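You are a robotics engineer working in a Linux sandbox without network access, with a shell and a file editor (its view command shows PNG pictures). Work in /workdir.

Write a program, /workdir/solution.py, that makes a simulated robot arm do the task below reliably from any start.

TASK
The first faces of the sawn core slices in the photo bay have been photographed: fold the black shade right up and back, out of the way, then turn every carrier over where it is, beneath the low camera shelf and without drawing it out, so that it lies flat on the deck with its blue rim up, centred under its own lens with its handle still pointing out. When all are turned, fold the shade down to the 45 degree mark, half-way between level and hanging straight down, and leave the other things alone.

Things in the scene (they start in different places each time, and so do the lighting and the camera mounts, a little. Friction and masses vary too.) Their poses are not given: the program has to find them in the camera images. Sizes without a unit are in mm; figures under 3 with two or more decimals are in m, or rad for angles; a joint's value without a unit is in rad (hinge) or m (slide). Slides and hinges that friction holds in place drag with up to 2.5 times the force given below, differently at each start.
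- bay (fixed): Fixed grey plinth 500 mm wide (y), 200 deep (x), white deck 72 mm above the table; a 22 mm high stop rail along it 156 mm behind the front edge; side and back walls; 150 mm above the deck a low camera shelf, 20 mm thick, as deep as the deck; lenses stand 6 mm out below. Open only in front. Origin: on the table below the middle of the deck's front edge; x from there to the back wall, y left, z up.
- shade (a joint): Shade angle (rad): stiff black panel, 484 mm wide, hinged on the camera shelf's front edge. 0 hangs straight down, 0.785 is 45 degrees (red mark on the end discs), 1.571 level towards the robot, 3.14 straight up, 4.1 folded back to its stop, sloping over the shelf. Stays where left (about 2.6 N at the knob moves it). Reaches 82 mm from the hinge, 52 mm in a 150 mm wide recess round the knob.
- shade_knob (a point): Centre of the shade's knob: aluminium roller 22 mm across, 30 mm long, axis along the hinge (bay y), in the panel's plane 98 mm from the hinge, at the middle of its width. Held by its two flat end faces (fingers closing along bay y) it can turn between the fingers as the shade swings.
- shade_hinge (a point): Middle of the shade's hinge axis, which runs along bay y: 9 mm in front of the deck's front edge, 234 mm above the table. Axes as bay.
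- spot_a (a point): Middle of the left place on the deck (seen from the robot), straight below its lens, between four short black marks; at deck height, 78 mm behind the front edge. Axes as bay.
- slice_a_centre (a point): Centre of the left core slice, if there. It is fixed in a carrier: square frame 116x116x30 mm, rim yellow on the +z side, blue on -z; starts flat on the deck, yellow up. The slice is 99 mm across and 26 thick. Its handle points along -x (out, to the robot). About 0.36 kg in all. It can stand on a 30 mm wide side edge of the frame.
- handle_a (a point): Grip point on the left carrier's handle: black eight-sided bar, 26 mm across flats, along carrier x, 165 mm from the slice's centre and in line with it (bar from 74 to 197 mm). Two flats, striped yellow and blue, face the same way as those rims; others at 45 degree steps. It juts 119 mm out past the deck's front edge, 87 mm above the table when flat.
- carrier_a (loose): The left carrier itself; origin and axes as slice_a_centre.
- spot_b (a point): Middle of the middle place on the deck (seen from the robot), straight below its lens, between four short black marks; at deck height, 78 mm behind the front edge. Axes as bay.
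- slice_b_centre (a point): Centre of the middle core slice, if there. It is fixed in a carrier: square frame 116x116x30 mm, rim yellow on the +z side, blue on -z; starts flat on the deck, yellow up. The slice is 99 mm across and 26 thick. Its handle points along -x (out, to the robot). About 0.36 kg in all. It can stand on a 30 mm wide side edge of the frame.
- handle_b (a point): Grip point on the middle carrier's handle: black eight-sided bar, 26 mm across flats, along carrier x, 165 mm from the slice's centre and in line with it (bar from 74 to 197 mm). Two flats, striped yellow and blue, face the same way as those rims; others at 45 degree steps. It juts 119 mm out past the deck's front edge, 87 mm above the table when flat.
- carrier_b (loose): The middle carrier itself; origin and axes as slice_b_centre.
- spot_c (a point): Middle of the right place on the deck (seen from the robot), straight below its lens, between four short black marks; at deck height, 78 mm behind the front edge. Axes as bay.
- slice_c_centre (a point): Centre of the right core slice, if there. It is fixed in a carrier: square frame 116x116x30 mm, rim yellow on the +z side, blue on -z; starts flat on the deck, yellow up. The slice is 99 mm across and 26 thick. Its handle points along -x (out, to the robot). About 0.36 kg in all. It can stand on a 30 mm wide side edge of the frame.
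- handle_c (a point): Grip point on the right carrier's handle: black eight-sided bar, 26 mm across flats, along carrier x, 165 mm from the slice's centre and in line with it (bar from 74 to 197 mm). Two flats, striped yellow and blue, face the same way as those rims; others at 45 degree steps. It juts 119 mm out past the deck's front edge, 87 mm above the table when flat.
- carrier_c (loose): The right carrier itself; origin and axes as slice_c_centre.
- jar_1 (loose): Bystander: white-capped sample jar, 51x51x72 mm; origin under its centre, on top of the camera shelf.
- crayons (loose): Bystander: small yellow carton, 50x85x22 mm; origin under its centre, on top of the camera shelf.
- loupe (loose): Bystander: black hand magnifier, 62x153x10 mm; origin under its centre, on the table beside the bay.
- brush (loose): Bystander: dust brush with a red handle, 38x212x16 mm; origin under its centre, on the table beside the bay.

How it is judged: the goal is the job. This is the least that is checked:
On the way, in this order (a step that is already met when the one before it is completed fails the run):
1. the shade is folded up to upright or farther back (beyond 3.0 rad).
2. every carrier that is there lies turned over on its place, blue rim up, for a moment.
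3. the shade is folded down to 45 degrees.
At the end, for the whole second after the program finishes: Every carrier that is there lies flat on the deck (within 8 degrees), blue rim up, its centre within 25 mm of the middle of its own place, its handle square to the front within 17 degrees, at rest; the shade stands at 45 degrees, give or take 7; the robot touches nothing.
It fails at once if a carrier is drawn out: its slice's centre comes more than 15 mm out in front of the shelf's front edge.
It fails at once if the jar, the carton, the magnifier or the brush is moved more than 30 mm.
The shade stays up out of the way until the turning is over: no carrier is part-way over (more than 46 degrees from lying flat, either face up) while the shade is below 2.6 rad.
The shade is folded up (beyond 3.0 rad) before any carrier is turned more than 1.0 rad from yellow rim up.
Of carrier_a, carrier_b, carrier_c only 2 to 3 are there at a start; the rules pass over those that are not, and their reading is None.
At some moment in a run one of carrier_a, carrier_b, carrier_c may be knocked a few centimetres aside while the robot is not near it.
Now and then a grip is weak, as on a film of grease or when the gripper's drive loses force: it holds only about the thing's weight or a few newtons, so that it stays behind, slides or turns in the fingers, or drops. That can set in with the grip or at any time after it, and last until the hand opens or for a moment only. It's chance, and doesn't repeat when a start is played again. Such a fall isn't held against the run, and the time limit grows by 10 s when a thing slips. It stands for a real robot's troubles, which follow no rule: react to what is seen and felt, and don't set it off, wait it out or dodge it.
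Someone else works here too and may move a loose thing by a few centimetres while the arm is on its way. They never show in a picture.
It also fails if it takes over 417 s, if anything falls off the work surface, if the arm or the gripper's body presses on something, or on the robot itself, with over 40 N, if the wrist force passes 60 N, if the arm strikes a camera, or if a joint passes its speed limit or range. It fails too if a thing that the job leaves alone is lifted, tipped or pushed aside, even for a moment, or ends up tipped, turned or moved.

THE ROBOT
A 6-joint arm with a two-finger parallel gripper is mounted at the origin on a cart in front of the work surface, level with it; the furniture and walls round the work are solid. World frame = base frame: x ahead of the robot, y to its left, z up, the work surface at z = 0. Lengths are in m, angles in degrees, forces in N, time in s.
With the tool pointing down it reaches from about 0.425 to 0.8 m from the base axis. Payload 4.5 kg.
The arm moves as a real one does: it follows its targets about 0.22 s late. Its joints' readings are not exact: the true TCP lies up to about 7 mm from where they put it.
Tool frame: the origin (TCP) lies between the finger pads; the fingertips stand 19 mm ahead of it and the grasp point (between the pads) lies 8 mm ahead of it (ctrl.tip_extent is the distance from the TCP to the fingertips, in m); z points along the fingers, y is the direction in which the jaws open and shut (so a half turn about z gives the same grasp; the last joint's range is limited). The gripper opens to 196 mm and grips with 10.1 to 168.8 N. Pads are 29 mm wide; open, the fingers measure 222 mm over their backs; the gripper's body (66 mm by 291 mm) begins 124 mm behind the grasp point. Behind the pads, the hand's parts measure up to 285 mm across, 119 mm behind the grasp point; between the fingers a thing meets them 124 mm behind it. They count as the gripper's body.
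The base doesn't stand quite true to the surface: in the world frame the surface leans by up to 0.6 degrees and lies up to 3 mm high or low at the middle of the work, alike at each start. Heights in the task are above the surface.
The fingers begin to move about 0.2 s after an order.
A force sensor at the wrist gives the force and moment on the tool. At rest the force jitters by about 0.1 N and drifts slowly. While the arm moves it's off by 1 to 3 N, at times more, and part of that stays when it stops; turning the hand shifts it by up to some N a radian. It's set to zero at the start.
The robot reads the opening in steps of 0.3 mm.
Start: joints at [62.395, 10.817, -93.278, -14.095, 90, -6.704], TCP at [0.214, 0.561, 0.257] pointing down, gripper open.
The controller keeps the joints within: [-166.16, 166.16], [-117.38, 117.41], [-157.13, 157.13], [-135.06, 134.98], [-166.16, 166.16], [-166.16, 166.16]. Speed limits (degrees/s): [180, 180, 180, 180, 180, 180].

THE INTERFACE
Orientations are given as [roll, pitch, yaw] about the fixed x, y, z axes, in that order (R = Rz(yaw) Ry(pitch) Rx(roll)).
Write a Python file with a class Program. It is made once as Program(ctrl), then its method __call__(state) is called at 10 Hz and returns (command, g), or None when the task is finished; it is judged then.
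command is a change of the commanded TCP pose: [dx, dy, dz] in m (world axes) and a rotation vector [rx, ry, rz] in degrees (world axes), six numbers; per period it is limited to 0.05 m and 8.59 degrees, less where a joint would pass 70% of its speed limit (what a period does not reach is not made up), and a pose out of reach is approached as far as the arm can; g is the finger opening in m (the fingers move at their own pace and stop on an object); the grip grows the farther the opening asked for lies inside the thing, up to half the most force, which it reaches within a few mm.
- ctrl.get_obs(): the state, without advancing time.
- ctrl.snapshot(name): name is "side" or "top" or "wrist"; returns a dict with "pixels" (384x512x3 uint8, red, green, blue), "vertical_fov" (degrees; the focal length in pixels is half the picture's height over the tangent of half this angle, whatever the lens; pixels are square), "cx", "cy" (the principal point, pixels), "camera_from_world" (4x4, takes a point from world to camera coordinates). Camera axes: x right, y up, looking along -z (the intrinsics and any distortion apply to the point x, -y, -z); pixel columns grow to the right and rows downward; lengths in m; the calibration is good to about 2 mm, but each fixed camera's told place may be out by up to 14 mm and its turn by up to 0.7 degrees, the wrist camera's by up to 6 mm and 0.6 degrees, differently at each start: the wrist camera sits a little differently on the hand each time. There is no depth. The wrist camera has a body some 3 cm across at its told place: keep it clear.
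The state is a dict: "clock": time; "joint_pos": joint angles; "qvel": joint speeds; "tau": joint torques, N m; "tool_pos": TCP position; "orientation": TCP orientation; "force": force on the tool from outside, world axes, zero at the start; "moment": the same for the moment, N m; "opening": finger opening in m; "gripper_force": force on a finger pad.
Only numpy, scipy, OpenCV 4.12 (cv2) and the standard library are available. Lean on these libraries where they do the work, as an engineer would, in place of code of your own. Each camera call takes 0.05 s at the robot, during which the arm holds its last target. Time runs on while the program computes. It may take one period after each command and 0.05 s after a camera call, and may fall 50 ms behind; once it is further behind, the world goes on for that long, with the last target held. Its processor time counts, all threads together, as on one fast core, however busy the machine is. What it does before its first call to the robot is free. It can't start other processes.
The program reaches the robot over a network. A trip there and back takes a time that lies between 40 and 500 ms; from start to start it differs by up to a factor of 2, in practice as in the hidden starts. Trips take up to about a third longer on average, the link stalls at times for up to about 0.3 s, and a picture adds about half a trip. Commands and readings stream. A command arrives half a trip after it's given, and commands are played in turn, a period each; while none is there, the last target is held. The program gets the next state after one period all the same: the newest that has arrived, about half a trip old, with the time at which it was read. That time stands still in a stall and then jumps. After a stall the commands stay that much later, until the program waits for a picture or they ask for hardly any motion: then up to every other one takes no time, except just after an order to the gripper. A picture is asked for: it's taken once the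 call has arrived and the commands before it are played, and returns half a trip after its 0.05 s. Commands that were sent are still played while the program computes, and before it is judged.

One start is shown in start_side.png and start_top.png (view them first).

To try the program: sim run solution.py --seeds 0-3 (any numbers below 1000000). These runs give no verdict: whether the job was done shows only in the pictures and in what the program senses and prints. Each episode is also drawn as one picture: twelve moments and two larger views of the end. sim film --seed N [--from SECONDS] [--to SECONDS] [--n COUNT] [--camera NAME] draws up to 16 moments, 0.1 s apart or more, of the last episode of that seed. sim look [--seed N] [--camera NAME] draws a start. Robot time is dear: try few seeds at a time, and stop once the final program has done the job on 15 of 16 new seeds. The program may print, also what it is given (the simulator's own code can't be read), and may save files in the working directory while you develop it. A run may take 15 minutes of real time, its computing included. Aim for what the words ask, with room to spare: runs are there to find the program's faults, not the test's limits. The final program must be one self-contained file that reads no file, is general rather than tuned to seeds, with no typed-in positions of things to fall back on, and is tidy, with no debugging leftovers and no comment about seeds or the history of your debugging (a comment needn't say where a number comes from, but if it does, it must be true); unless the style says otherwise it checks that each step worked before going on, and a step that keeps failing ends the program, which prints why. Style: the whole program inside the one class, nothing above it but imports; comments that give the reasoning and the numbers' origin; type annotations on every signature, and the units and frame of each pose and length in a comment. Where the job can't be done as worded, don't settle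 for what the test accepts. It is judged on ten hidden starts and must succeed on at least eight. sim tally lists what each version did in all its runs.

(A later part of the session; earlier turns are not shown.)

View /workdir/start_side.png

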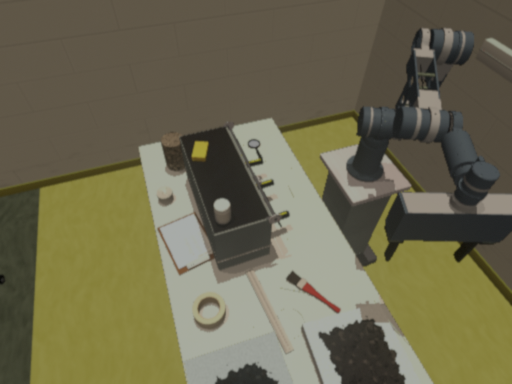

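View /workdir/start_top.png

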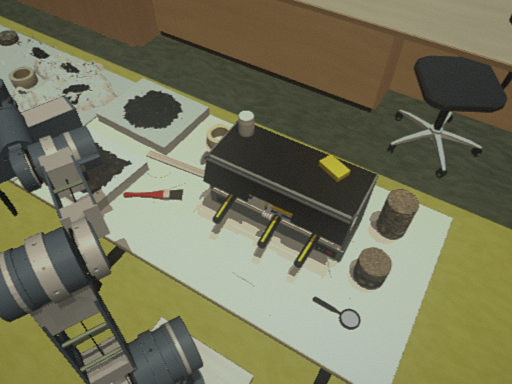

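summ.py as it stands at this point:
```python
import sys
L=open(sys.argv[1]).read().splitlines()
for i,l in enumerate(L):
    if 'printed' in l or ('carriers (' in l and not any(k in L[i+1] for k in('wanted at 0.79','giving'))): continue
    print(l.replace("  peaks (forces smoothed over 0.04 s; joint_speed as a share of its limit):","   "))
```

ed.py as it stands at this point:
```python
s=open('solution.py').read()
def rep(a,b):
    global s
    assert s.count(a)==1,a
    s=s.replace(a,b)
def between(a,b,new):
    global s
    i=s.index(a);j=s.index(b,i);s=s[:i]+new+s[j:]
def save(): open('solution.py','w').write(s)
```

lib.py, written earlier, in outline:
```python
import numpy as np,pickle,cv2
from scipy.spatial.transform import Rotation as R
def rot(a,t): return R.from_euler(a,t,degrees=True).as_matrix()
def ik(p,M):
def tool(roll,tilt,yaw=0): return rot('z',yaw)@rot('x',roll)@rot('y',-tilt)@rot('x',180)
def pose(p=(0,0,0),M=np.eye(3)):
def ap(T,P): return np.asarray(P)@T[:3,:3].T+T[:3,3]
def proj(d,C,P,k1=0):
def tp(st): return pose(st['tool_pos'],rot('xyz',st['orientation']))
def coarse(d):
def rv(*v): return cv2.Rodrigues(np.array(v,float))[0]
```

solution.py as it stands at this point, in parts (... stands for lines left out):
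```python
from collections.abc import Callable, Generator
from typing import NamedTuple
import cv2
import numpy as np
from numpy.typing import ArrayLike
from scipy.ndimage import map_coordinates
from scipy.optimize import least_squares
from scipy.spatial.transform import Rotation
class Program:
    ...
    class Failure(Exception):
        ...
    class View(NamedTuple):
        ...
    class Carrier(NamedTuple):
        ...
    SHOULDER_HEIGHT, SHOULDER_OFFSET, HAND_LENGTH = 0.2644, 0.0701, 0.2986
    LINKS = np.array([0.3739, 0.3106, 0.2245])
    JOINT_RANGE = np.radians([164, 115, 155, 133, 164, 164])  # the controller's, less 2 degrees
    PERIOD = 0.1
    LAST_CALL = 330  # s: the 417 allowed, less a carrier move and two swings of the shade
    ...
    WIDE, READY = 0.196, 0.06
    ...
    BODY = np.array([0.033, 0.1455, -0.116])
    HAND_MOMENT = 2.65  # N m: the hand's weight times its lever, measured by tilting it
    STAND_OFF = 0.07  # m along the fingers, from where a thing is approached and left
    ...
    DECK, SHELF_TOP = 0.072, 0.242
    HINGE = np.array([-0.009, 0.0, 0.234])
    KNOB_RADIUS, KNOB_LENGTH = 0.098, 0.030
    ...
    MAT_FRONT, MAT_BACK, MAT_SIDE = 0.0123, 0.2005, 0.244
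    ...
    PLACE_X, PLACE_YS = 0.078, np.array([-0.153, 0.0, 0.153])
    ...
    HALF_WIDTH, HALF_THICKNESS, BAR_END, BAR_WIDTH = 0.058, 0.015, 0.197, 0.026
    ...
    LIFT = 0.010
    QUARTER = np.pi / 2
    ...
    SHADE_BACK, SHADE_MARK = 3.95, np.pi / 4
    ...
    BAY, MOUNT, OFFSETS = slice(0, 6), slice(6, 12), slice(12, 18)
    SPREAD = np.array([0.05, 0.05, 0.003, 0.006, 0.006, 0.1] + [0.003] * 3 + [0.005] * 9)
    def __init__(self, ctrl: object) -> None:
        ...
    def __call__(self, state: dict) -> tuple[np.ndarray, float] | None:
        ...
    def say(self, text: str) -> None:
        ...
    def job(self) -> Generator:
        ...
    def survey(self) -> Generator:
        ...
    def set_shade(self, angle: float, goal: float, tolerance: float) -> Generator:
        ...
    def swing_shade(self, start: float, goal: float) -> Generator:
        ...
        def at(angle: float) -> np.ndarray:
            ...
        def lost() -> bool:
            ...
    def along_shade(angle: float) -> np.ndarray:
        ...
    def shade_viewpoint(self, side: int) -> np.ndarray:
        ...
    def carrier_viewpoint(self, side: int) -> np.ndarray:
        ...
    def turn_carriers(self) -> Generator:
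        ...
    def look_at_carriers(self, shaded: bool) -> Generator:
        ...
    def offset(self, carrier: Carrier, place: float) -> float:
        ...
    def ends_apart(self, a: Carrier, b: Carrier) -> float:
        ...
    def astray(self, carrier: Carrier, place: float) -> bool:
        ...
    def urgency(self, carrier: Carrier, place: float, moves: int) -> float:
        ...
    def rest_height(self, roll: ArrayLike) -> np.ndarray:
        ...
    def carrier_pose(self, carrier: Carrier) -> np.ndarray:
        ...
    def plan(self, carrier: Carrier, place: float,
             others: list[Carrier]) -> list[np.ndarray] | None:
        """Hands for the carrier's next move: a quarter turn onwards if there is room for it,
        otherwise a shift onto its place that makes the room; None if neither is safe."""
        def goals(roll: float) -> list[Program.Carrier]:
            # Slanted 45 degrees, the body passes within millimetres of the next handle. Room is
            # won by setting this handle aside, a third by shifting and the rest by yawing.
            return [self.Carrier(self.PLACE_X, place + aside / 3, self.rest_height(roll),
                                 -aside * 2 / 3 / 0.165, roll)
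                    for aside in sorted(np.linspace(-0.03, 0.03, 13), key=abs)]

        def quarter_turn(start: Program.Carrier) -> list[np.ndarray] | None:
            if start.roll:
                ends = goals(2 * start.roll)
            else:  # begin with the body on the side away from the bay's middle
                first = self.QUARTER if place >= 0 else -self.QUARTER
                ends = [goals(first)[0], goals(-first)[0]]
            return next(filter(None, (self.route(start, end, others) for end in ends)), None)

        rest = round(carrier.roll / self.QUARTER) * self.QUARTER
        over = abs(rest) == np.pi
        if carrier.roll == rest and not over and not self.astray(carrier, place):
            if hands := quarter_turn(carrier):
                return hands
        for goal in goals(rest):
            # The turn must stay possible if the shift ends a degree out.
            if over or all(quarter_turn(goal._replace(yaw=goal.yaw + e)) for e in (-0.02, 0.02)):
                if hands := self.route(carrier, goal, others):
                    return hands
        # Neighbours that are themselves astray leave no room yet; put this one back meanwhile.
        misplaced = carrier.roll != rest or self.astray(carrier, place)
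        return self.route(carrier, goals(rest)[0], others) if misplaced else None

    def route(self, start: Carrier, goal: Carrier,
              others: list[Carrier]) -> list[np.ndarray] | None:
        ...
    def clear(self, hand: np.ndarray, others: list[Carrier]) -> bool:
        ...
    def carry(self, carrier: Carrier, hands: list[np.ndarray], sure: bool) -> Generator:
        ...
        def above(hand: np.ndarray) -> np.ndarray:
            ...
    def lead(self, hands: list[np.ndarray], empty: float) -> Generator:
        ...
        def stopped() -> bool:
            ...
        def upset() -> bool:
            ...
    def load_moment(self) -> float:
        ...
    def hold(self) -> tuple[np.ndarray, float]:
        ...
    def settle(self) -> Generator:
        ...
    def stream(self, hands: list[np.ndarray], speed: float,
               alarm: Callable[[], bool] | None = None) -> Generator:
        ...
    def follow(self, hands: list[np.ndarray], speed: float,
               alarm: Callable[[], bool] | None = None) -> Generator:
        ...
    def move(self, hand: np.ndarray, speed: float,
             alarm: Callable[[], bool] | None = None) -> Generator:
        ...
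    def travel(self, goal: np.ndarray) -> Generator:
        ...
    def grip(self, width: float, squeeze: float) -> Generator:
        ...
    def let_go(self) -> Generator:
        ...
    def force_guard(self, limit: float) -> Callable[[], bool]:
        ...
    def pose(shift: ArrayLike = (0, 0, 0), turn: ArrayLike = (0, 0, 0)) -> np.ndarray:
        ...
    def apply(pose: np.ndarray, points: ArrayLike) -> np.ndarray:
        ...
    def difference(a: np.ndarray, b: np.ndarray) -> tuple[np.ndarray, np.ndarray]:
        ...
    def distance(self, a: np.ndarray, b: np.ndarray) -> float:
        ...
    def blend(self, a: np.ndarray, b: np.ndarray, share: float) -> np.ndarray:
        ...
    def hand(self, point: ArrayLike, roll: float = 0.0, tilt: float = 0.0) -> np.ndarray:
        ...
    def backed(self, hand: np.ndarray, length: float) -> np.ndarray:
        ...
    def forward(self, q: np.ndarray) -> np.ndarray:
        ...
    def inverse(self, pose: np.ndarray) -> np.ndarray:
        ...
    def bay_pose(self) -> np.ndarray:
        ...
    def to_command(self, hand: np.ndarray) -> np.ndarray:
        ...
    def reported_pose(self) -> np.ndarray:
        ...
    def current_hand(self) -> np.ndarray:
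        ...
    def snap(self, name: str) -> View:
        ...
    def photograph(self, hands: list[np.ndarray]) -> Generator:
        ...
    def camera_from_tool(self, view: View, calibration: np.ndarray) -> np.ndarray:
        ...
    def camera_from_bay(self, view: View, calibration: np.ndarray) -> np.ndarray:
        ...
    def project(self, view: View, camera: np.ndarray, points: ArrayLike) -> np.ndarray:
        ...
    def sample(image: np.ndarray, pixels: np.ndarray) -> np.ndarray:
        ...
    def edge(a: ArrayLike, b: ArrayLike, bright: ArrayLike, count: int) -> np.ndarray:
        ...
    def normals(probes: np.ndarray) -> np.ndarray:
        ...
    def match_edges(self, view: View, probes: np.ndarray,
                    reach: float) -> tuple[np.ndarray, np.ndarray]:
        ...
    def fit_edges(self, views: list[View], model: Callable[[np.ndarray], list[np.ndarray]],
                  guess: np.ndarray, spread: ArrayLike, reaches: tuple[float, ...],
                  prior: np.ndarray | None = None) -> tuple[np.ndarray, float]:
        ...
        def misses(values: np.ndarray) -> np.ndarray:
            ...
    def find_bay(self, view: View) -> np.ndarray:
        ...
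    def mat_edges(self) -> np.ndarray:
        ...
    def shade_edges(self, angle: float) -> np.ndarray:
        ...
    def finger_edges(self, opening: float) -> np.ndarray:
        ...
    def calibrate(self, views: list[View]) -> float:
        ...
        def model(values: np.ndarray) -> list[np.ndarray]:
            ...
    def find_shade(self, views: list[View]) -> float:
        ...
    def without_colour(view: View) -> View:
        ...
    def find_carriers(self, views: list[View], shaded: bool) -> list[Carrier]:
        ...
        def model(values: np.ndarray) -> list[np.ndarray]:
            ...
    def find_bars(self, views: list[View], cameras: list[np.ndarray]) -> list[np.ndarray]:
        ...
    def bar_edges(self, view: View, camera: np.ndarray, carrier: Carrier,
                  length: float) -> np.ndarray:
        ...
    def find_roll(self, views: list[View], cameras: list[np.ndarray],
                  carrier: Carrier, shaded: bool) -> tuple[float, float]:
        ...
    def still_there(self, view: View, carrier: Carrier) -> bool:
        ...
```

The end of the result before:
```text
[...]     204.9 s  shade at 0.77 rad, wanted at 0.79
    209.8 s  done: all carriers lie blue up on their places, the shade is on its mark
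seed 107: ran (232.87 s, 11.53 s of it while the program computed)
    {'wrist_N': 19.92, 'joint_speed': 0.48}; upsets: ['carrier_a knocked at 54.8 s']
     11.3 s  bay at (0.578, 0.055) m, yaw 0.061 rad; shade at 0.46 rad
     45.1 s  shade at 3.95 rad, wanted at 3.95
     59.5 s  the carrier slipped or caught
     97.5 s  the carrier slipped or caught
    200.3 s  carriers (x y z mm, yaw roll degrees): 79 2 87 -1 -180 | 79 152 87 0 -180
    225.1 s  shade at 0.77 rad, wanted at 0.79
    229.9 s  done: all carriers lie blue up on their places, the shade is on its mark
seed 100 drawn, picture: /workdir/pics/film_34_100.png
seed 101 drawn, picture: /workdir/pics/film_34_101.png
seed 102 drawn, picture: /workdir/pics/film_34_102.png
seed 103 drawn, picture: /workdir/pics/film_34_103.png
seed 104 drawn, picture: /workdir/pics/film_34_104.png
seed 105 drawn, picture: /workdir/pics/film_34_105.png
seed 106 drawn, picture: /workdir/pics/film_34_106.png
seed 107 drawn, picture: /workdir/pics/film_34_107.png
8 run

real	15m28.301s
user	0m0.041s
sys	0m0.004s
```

```bash
cd /workdir; sim run solution.py --seeds 108-115 > d/f2.txt; python3 summ.py d/f2.txt | grep -v drawn; python3 -c "
import cv2,re,numpy as np
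F=re.findall(r'/workdir\S+png',open('d/f1.txt').read()+open('d/f2.txt').read())
v=[cv2.resize(cv2.imread(f)[675:925,:600],(500,208)) for f in F]
cv2.imwrite('d/a.png',np.vstack([np.hstack(v[i:i+4]) for i in range(0,16,4)]))"; sim tally
```

View /workdir/d/a.png

View /workdir/pics/film_34_100.png

```text
seed 108: ran (303.95 s, 15.54 s of it while the program computed)
    {'wrist_N': 16.63, 'joint_speed': 0.44}; upsets: ['carrier_b knocked at 57.6 s']
     11.3 s  bay at (0.549, 0.034) m, yaw -0.125 rad; shade at 0.47 rad
     43.6 s  shade at 3.93 rad, wanted at 3.95
     58.4 s  the carrier slipped or caught
    143.8 s  the carrier slipped or caught
    185.6 s  the carrier slipped or caught
    271.8 s  carriers (x y z mm, yaw roll degrees): 79 -151 87 -1 -180 | 79 0 87 0 -180 | 79 151 87 1 -180
    296.2 s  shade at 0.79 rad, wanted at 0.79
    301.1 s  done: all carriers lie blue up on their places, the shade is on its mark
seed 109: ran (169.46 s, 9.01 s of it while the program computed)
    {'wrist_N': 18.61, 'joint_speed': 0.44}
     10.6 s  bay at (0.572, 0.092) m, yaw -0.053 rad; shade at 0.49 rad
     42.6 s  shade at 3.97 rad, wanted at 3.95
    137.8 s  carriers (x y z mm, yaw roll degrees): 79 -151 87 -1 -180 | 80 -1 87 0 -180
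    162.0 s  shade at 0.77 rad, wanted at 0.79
    166.8 s  done: all carriers lie blue up on their places, the shade is on its mark
seed 110: ran (170.17 s, 13.38 s of it while the program computed)
    {'wrist_N': 11.5, 'joint_speed': 0.49}; upsets: ['carrier_b knocked at 52.1 s']
     11.3 s  bay at (0.559, 0.079) m, yaw 0.112 rad; shade at 0.37 rad
     45.8 s  shade at 3.96 rad, wanted at 3.95
    165.1 s  carriers (x y z mm, yaw roll degrees): 80 -153 130 0 -90 | 78 -2 130 0 90 | 79 152 130 0 90
    165.1 s  giving up: no carrier that needs a move can be gripped safely
seed 111: ran (256.99 s, 12.95 s of it while the program computed)
    {'wrist_N': 20.23, 'joint_speed': 0.41}; upsets: ['carrier_a knocked at 13.7 s']
     10.7 s  bay at (0.557, 0.028) m, yaw 0.014 rad; shade at 0.47 rad
     43.8 s  shade at 3.96 rad, wanted at 3.95
    169.7 s  the carrier slipped or caught
    225.6 s  carriers (x y z mm, yaw roll degrees): 80 -154 87 0 -180 | 79 2 87 -1 -180 | 80 153 87 0 -180
    249.5 s  shade at 0.77 rad, wanted at 0.79
    254.1 s  done: all carriers lie blue up on their places, the shade is on its mark
seed 112: ran (268.42 s, 12.98 s of it while the program computed)
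    {'wrist_N': 17.87, 'joint_speed': 0.33}; upsets: ['carrier_a knocked at 57.4 s']
     11.3 s  bay at (0.589, 0.063) m, yaw 0.132 rad; shade at 0.61 rad
     45.5 s  shade at 3.97 rad, wanted at 3.95
    151.2 s  the carrier slipped or caught
    198.1 s  the carrier slipped or caught
    234.8 s  carriers (x y z mm, yaw roll degrees): 80 -154 87 0 -180 | 80 0 87 0 -180 | 80 152 87 0 -180
    260.2 s  shade at 0.75 rad, wanted at 0.79
    265.2 s  done: all carriers lie blue up on their places, the shade is on its mark
seed 113: ran (235.07 s, 11.45 s of it while the program computed)
    {'wrist_N': 11.63, 'joint_speed': 0.42}
     10.6 s  bay at (0.561, 0.022) m, yaw -0.107 rad; shade at 0.43 rad
     43.7 s  shade at 3.93 rad, wanted at 3.95
     80.5 s  the carrier slipped or caught
    203.9 s  carriers (x y z mm, yaw roll degrees): 80 -153 87 0 -180 | 79 4 87 -2 -180 | 80 153 87 0 -180
    227.8 s  shade at 0.77 rad, wanted at 0.79
    232.3 s  done: all carriers lie blue up on their places, the shade is on its mark
seed 114: ran (225.25 s, 11.26 s of it while the program computed)
    {'wrist_N': 17.88, 'joint_speed': 0.41}; upsets: ['carrier_a knocked at 9.5 s']
     10.6 s  bay at (0.569, 0.080) m, yaw -0.108 rad; shade at 0.59 rad
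     41.4 s  shade at 3.95 rad, wanted at 3.95
    143.4 s  the carrier slipped or caught
    161.8 s  the carrier slipped or caught
    193.5 s  carriers (x y z mm, yaw roll degrees): 78 3 87 -1 -180 | 80 154 87 0 -180
    217.9 s  shade at 0.78 rad, wanted at 0.79
    222.6 s  done: all carriers lie blue up on their places, the shade is on its mark
seed 115: ran (311.16 s, 15.23 s of it while the program computed)
    {'wrist_N': 12.3, 'joint_speed': 0.45}; upsets: ['carrier_a knocked at 36.5 s']
     10.9 s  bay at (0.580, 0.026) m, yaw -0.109 rad; shade at 0.40 rad
     44.2 s  shade at 3.94 rad, wanted at 3.95
     57.9 s  the carrier slipped or caught
    181.4 s  the carrier slipped or caught
    224.3 s  the carrier slipped or caught
    279.6 s  carriers (x y z mm, yaw roll degrees): 79 -152 87 0 -180 | 79 -2 87 0 -180 | 80 151 87 1 -180
    303.5 s  shade at 0.76 rad, wanted at 0.79
    308.3 s  done: all carriers lie blue up on their places, the shade is on its mark
8 run
version 1, probe1.py: 1 runs, on seeds 0; peak wrist force 2 N, highest fall 0 mm, largest shift of a thing to be left alone 0 mm
version 2, probe2.py: 8 runs, on seeds 0-7; peak wrist force 1 N, highest fall 0 mm, largest shift of a thing to be left alone 0 mm
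version 3, probe2.py: 5 runs, on seeds 0-4; peak wrist force 1 N, highest fall 0 mm, largest shift of a thing to be left alone 0 mm
version 4, dev.py: 1 runs, on seeds 0; peak wrist force 60 N, highest fall 0 mm, largest shift of a thing to be left alone 0 mm
version 5, dev.py: 2 runs, on seeds 2-3; peak wrist force 25 N, highest fall 0 mm, largest shift of a thing to be left alone 0 mm
version 6, dev.py: 6 runs, on seeds 4-9; peak wrist force 22 N, highest fall 0 mm, largest shift of a thing to be left alone 0 mm
version 7, dev.py: 2 runs, on seeds 9-10; peak wrist force 17 N, highest fall 22 mm, largest shift of a thing to be left alone 0 mm
version 8, dev.py: 1 runs, on seeds 2; peak wrist force 16 N, highest fall 0 mm, largest shift of a thing to be left alone 0 mm
version 9, solution.py as it stands: 16 runs, on seeds 100-115; peak wrist force 25 N, highest fall 0 mm, largest shift of a thing to be left alone 0 mm
```

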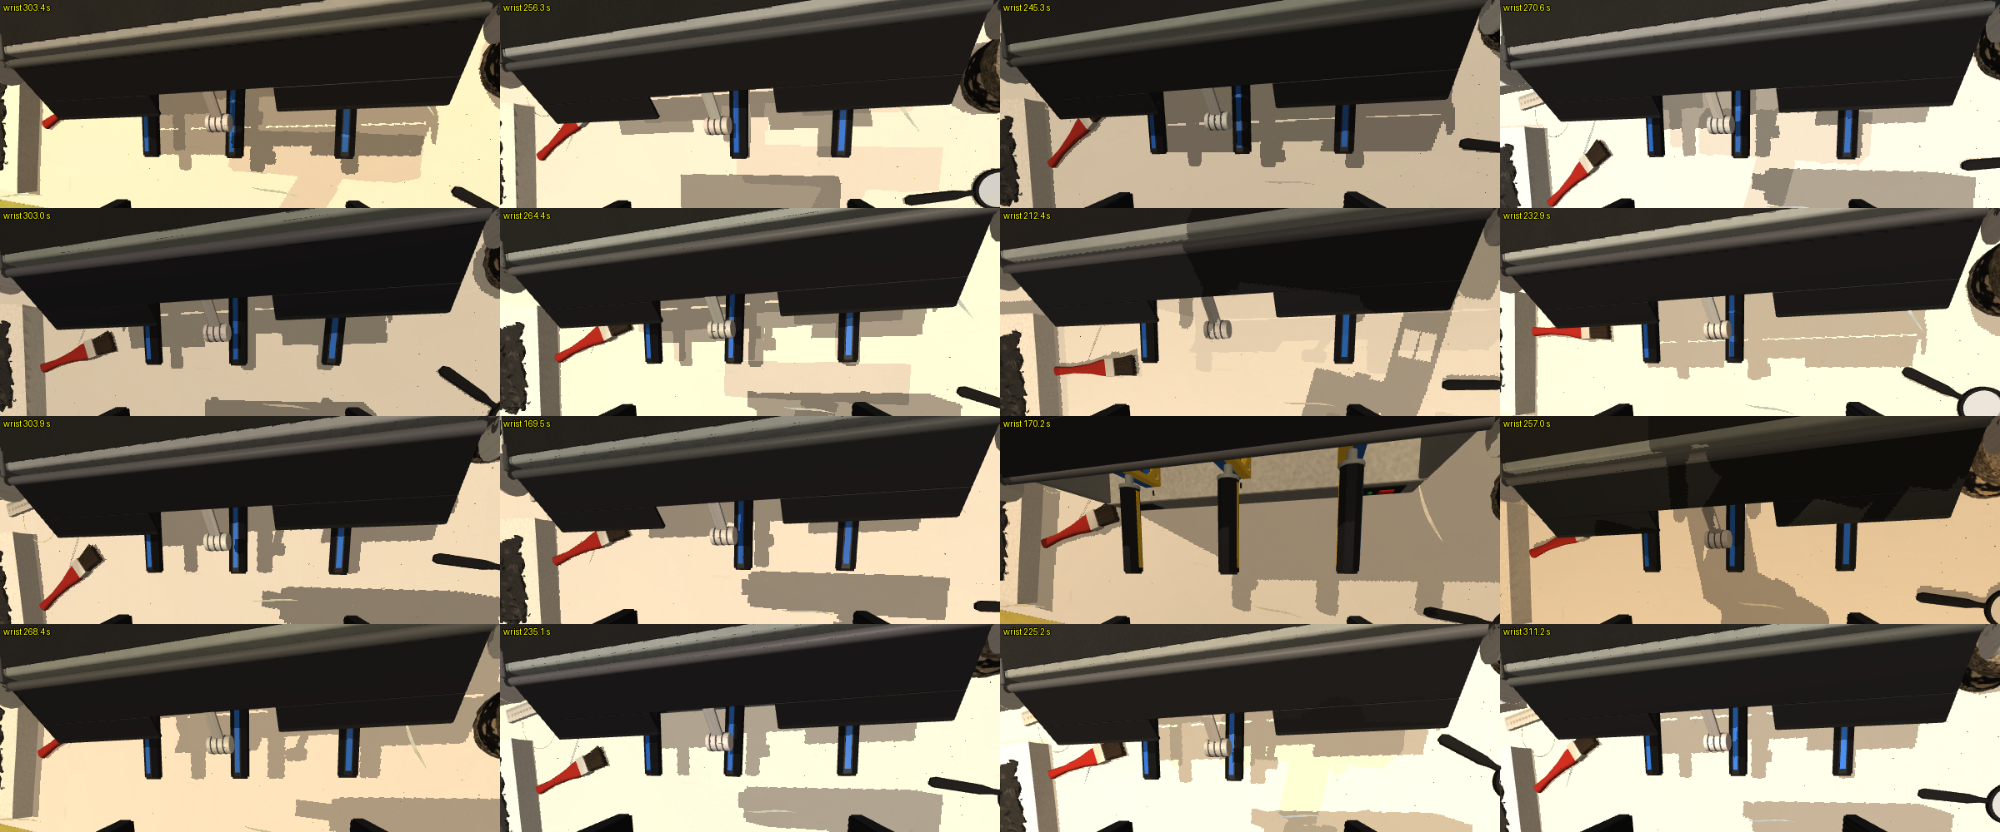

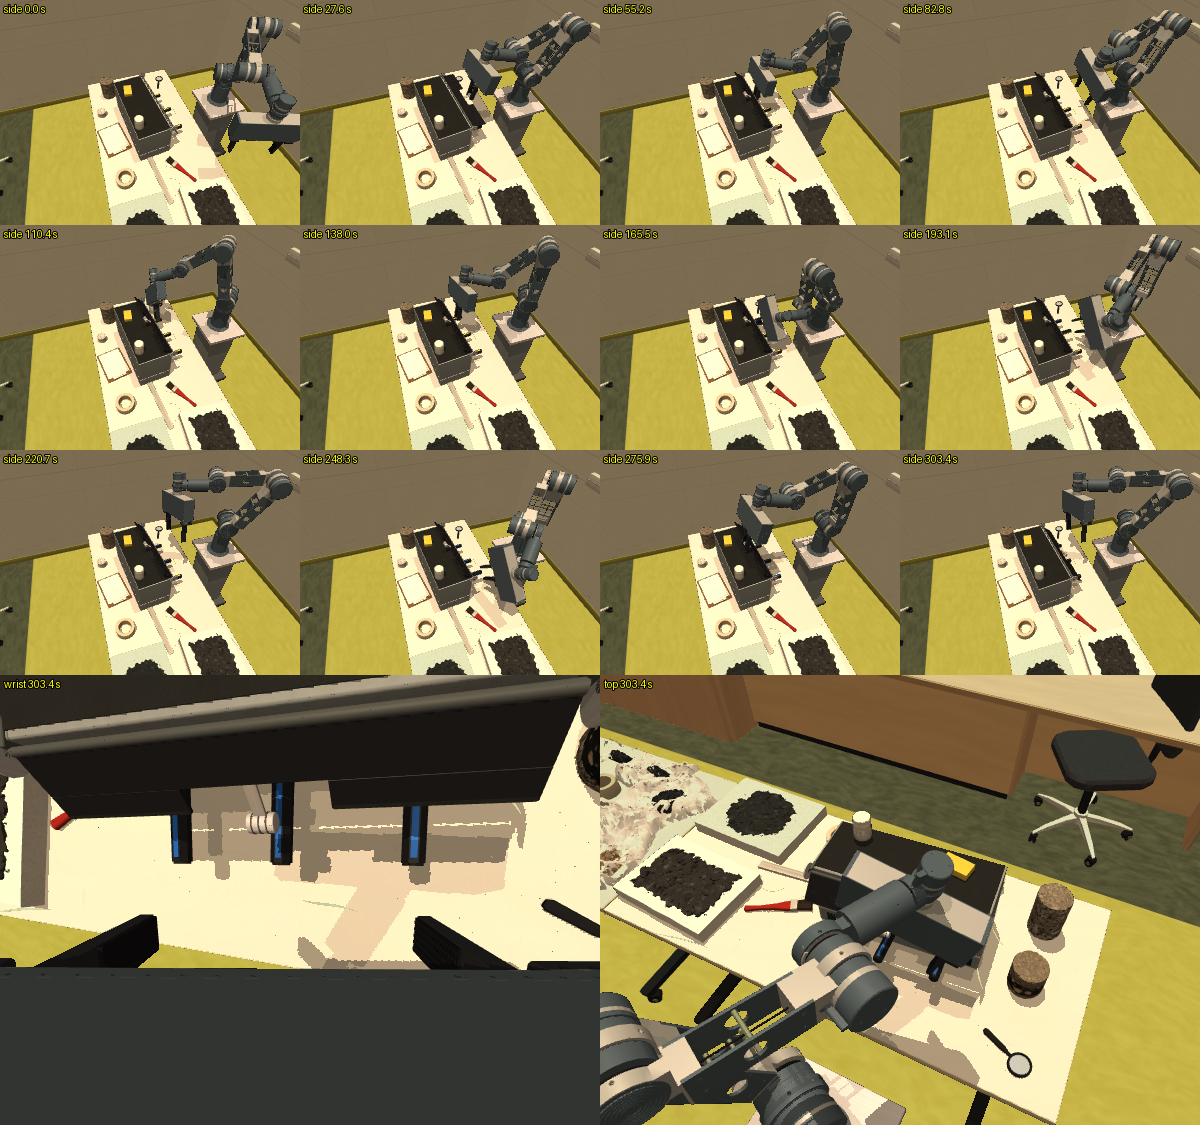

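```bash
cd /workdir; cp solution.py d/v9.py; sed -n '/^seed 110: /,/^seed 111/p' d/f2.txt
```

```text
seed 110: ran (170.17 s, 13.38 s of it while the program computed)
  peaks (forces smoothed over 0.04 s; joint_speed as a share of its limit): {'wrist_N': 11.5, 'joint_speed': 0.49}; upsets: ['carrier_b knocked at 52.1 s']
  printed:
     11.3 s  bay at (0.559, 0.079) m, yaw 0.112 rad; shade at 0.37 rad
     17.1 s  carriers (x y z mm, yaw roll degrees): 86 -146 87 1 0 | 79 11 87 3 0 | 75 162 87 -3 0
     45.8 s  shade at 3.96 rad, wanted at 3.95
     50.8 s  carriers (x y z mm, yaw roll degrees): 86 -147 87 1 0 | 79 11 87 3 0 | 75 163 87 -3 0
     74.4 s  carriers (x y z mm, yaw roll degrees): 80 -153 130 0 -90 | 89 48 87 -3 0 | 76 168 87 -1 0
     93.5 s  carriers (x y z mm, yaw roll degrees): 80 -153 130 0 -90 | 78 10 87 -7 0 | 76 168 87 -1 0
    117.8 s  carriers (x y z mm, yaw roll degrees): 80 -153 130 0 -90 | 78 -2 130 0 90 | 76 168 87 -1 0
    138.9 s  carriers (x y z mm, yaw roll degrees): 80 -153 130 0 -90 | 78 -2 130 0 90 | 78 145 87 6 0
    165.1 s  carriers (x y z mm, yaw roll degrees): 80 -153 130 0 -90 | 78 -2 130 0 90 | 79 152 130 0 90
    165.1 s  giving up: no carrier that needs a move can be gripped safely
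seed 111: ran (256.99 s, 12.95 s of it while the program computed)
```

```bash
cd /workdir; python3 - <<'E'
from ed import *
rep('''        rest = round(carrier.roll / self.QUARTER) * self.QUARTER
        over =''','''        # The hand cannot lay a carrier down beside a standing one, so only one may stand at a
        # time; meanwhile the others are just centred, which leaves it room to go over.
        if any(abs(other.roll) == self.QUARTER for other in others):
            centred = goals(round(carrier.roll / np.pi) * np.pi)[0]
            in_place = self.ends_apart(carrier, centred) < 0.003 and not self.astray(carrier, place)
            return None if in_place else self.route(carrier, centred, others)
        rest = round(carrier.roll / self.QUARTER) * self.QUARTER
        over =''')
save()
E
cat > t6.py <<'E'
from lib import *
import sys,re;sys.path.append('d')
import v9,solution
from multiprocessing import Pool
def play(a):
    new,it=a;rng=np.random.default_rng(it);P=(solution if new else v9).Program(None);C=P.Carrier;P.state={'clock':0}
    P.calibration[:6]=rng.uniform(.54,.6),rng.uniform(.02,.12),0,0,0,rng.uniform(-.14,.14)
    P.lens=np.array([.073,.012,-.227])+rng.uniform(-.005,.005,3)
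    cs=[C(.078+rng.uniform(-.008,.008),y+rng.uniform(-.012,.012),.087,rng.uniform(-.08,.08),0.) for y in P.PLACE_YS]
    when=rng.integers(6);k=rng.integers(3);kx,ky,kw=rng.uniform(.03,.09),rng.uniform(-.035,.035),rng.uniform(-.2,.2);mv=[0]*3
    while sum(mv)<20:
        if sum(mv)==when: cs[k]=cs[k]._replace(x=kx,y=P.PLACE_YS[k]+ky,yaw=kw)
        u=[P.urgency(*e) for e in zip(cs,P.PLACE_YS,mv)]
        if not any(u):break
        for i in sorted(np.flatnonzero(u),key=lambda k:-u[k]):
            if h:=P.plan(cs[i],P.PLACE_YS[i],cs[:i]+cs[i+1:]):break
        else:
            if new: print(P.calibration[:6],np.array(cs))
            return 0
        T=h[-1]@np.linalg.inv(h[0])@P.carrier_pose(cs[i]);e=R.from_matrix(T[:3,:3]).as_euler('xyz')
        cs[i]=C(T[0,3],T[1,3]+rng.normal()*.001,T[2,3],e[2]+rng.normal()*.008,round(e[0]/P.QUARTER)*P.QUARTER);mv[i]+=1
    return sum(mv)
with Pool(4) as p:
    for new in(0,1): print('new' if new else 'old','moves histogram (0 = stuck)',np.bincount(p.map(play,[(new,i) for i in range(500)])))
hit=set()
for l in (open('d/f1.txt').read()+open('d/f2.txt').read()).splitlines():
    if m:=re.match(r'seed (\d+):',l): s=m[1];prev=None
    if 'carriers (' in l:
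        c=np.array([x.split() for x in l.split('):')[1].split('|')],float)
        if prev is not None and prev.shape==c.shape:
            st=abs(prev[:,4])==90
            if st.any() and (c[st,4]==prev[st,4]).all() and abs(c-prev)[~st,:4].max(initial=0)>3: hit.add(s)
        prev=c
print('runs that moved one carrier while another stood:',hit)
E
OMP_NUM_THREADS=1 python3 t6.py; awk 'length>100{print FNR}' solution.py
```

```text
old moves histogram (0 = stuck) [  2   0   0   0   0   0  29 383  75   7   3   0   0   1]
new moves histogram (0 = stuck) [  0   0   0   0   0   0  29 385  74   8   3   0   0   1]
runs that moved one carrier while another stood: {'112', '110'}
```

```bash
cd /workdir; (sim run solution.py --seeds 110; sim run solution.py --seeds 112; sim run solution.py --seeds 116-117) > d/f3.txt; sed -n 1,22p d/f3.txt; python3 summ.py d/f3.txt | sed -n '/^seed 112: /,$p'; python3 -c "
import cv2,re,numpy as np
v=[cv2.imread(f)[675:] for f in re.findall(r'/workdir\S+png',open('d/f3.txt').read())]
cv2.imwrite('d/a.png',cv2.resize(np.vstack([np.hstack(v[:2]),np.hstack(v[2:])]),None,fx=.8,fy=.8))"; sim tally | tail -2; cat d/f1.txt d/f2.txt | grep -c slipped; cat d/f1.txt d/f2.txt | grep -c knocked; grep -c slipped d/f3.txt; grep -c knocked d/f3.txt; cat d/f?.txt | grep -c -e "knob slipped" -e "not where" -e "no grip"
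```

View /workdir/d/a.png

```text
seed 110: ran (285.8 s, 13.47 s of it while the program computed)
  peaks (forces smoothed over 0.04 s; joint_speed as a share of its limit): {'wrist_N': 20.63, 'joint_speed': 0.49}; upsets: ['carrier_b knocked at 52.1 s']
  printed:
     11.2 s  bay at (0.559, 0.079) m, yaw 0.112 rad; shade at 0.37 rad
     16.9 s  carriers (x y z mm, yaw roll degrees): 86 -147 87 1 0 | 79 11 87 3 0 | 75 163 87 -3 0
     45.8 s  shade at 3.96 rad, wanted at 3.95
     50.8 s  carriers (x y z mm, yaw roll degrees): 86 -146 87 1 0 | 79 11 87 3 0 | 75 163 87 -3 0
     75.0 s  carriers (x y z mm, yaw roll degrees): 80 -153 130 0 -90 | 89 48 87 -3 0 | 76 168 87 -1 0
     94.1 s  carriers (x y z mm, yaw roll degrees): 80 -153 130 0 -90 | 78 0 87 0 0 | 76 168 87 -1 0
    118.8 s  carriers (x y z mm, yaw roll degrees): 80 -152 87 -1 -180 | 78 0 87 0 0 | 76 168 87 -1 0
    142.6 s  carriers (x y z mm, yaw roll degrees): 80 -152 87 -1 -180 | 79 0 130 0 -90 | 76 168 87 -1 0
    151.5 s  the carrier slipped or caught
    159.8 s  carriers (x y z mm, yaw roll degrees): 80 -152 87 -1 -180 | 78 1 130 0 -90 | 76 168 87 -1 0
    183.5 s  carriers (x y z mm, yaw roll degrees): 80 -152 87 -1 -180 | 79 8 87 -6 -180 | 76 168 87 -1 0
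    208.7 s  carriers (x y z mm, yaw roll degrees): 80 -152 87 -1 -180 | 79 8 87 -6 -180 | 79 152 130 0 90
    234.3 s  carriers (x y z mm, yaw roll degrees): 80 -152 87 -1 -180 | 79 8 87 -6 -180 | 79 153 87 0 -180
    253.2 s  carriers (x y z mm, yaw roll degrees): 80 -152 87 -1 -180 | 78 0 87 0 -180 | 79 153 87 0 -180
    278.1 s  shade at 0.75 rad, wanted at 0.79
    283.2 s  carriers (x y z mm, yaw roll degrees): 80 -153 87 -1 -180 | 78 1 87 1 -180 | 79 153 87 0 -180
    283.2 s  done: all carriers lie blue up on their places, the shade is on its mark
seed 110 drawn, picture: /workdir/pics/film_43_110.png
1 run
seed 112: ran (247.91 s, 10.88 s of it while the program computed)
    {'wrist_N': 18.12, 'joint_speed': 0.33}; upsets: ['carrier_a knocked at 57.4 s']
     11.3 s  bay at (0.589, 0.063) m, yaw 0.132 rad; shade at 0.61 rad
     45.6 s  shade at 3.97 rad, wanted at 3.95
    214.9 s  carriers (x y z mm, yaw roll degrees): 80 -154 87 0 -180 | 80 0 87 0 -180 | 80 152 87 0 -180
    240.0 s  shade at 0.75 rad, wanted at 0.79
    245.0 s  done: all carriers lie blue up on their places, the shade is on its mark
seed 112 drawn, picture: /workdir/pics/film_44_112.png
1 run
seed 116: ran (225.94 s, 11.7 s of it while the program computed)
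    {'wrist_N': 18.49, 'joint_speed': 0.49}; upsets: ['carrier_c knocked at 50.4 s']
     11.6 s  bay at (0.581, 0.017) m, yaw 0.058 rad; shade at 0.35 rad
     47.0 s  shade at 3.97 rad, wanted at 3.95
    135.1 s  the carrier slipped or caught
    193.8 s  carriers (x y z mm, yaw roll degrees): 80 -154 87 0 -180 | 79 152 87 0 -180
    218.1 s  shade at 0.74 rad, wanted at 0.79
    223.1 s  done: all carriers lie blue up on their places, the shade is on its mark
seed 117: ran (207.6 s, 11.5 s of it while the program computed)
    {'wrist_N': 13.81, 'joint_speed': 0.42}; upsets: ['carrier_a knocked at 53.4 s']
     10.5 s  bay at (0.591, 0.023) m, yaw -0.045 rad; shade at 0.46 rad
     41.7 s  shade at 3.95 rad, wanted at 3.95
     57.1 s  the carrier slipped or caught
    176.3 s  carriers (x y z mm, yaw roll degrees): 79 -2 87 0 -180 | 80 151 87 1 -180
    200.3 s  shade at 0.76 rad, wanted at 0.79
    204.7 s  done: all carriers lie blue up on their places, the shade is on its mark
seed 116 drawn, picture: /workdir/pics/film_46_116.png
seed 117 drawn, picture: /workdir/pics/film_46_117.png
2 run
version 9, solution.py: 16 runs, on seeds 100-115; peak wrist force 25 N, highest fall 0 mm, largest shift of a thing to be left alone 0 mm
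version 10, solution.py as it stands: 4 runs, on seeds 110,112,116-117; peak wrist force 21 N, highest fall 0 mm, largest shift of a thing to be left alone 0 mm
27
14
3
4
0
```

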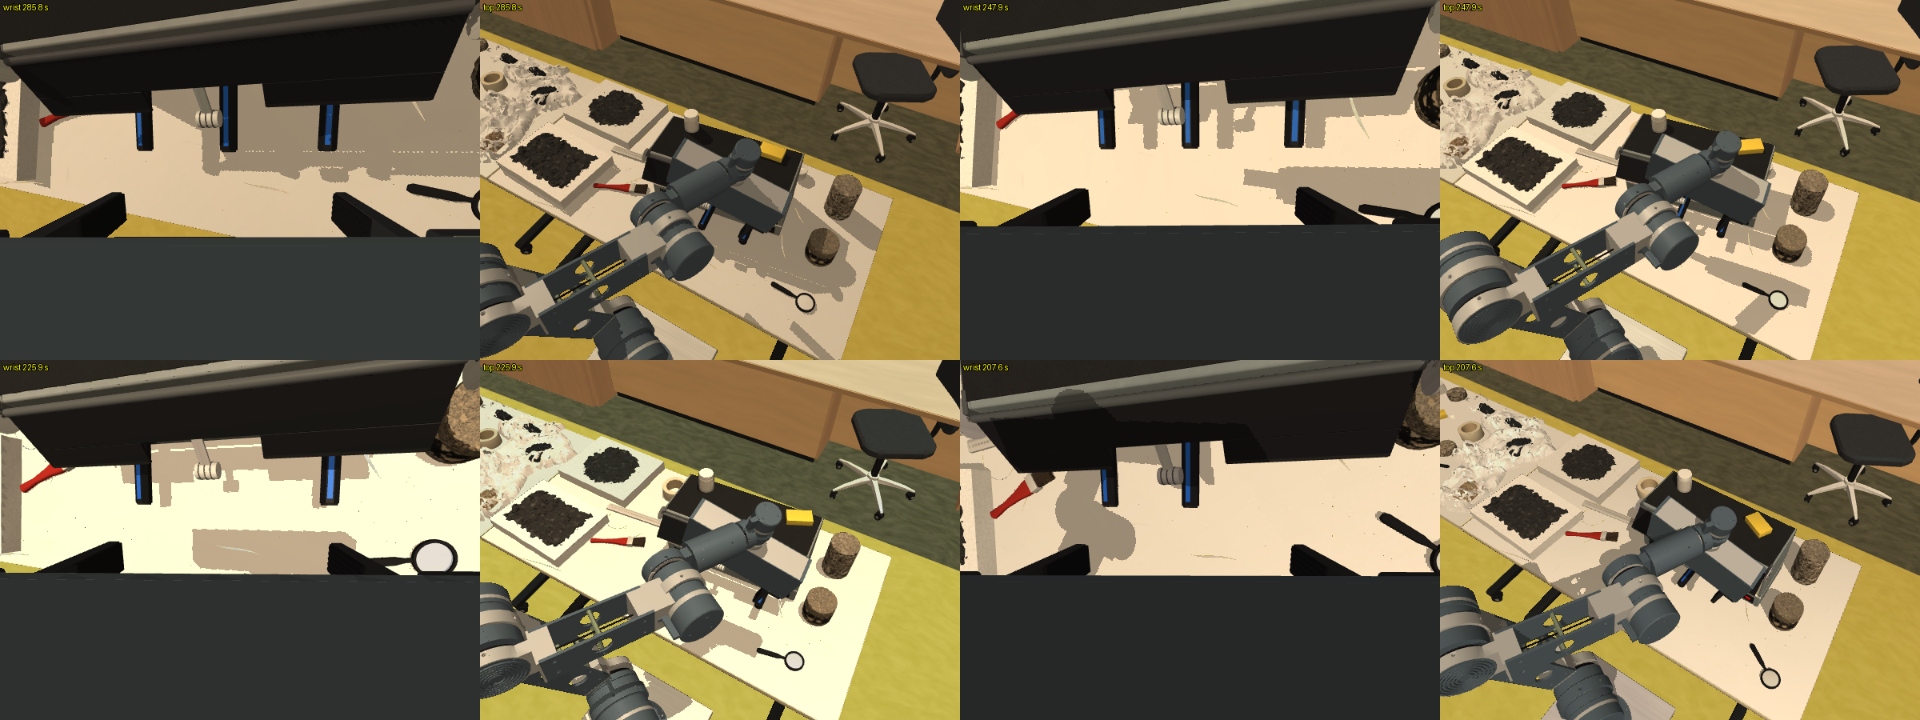

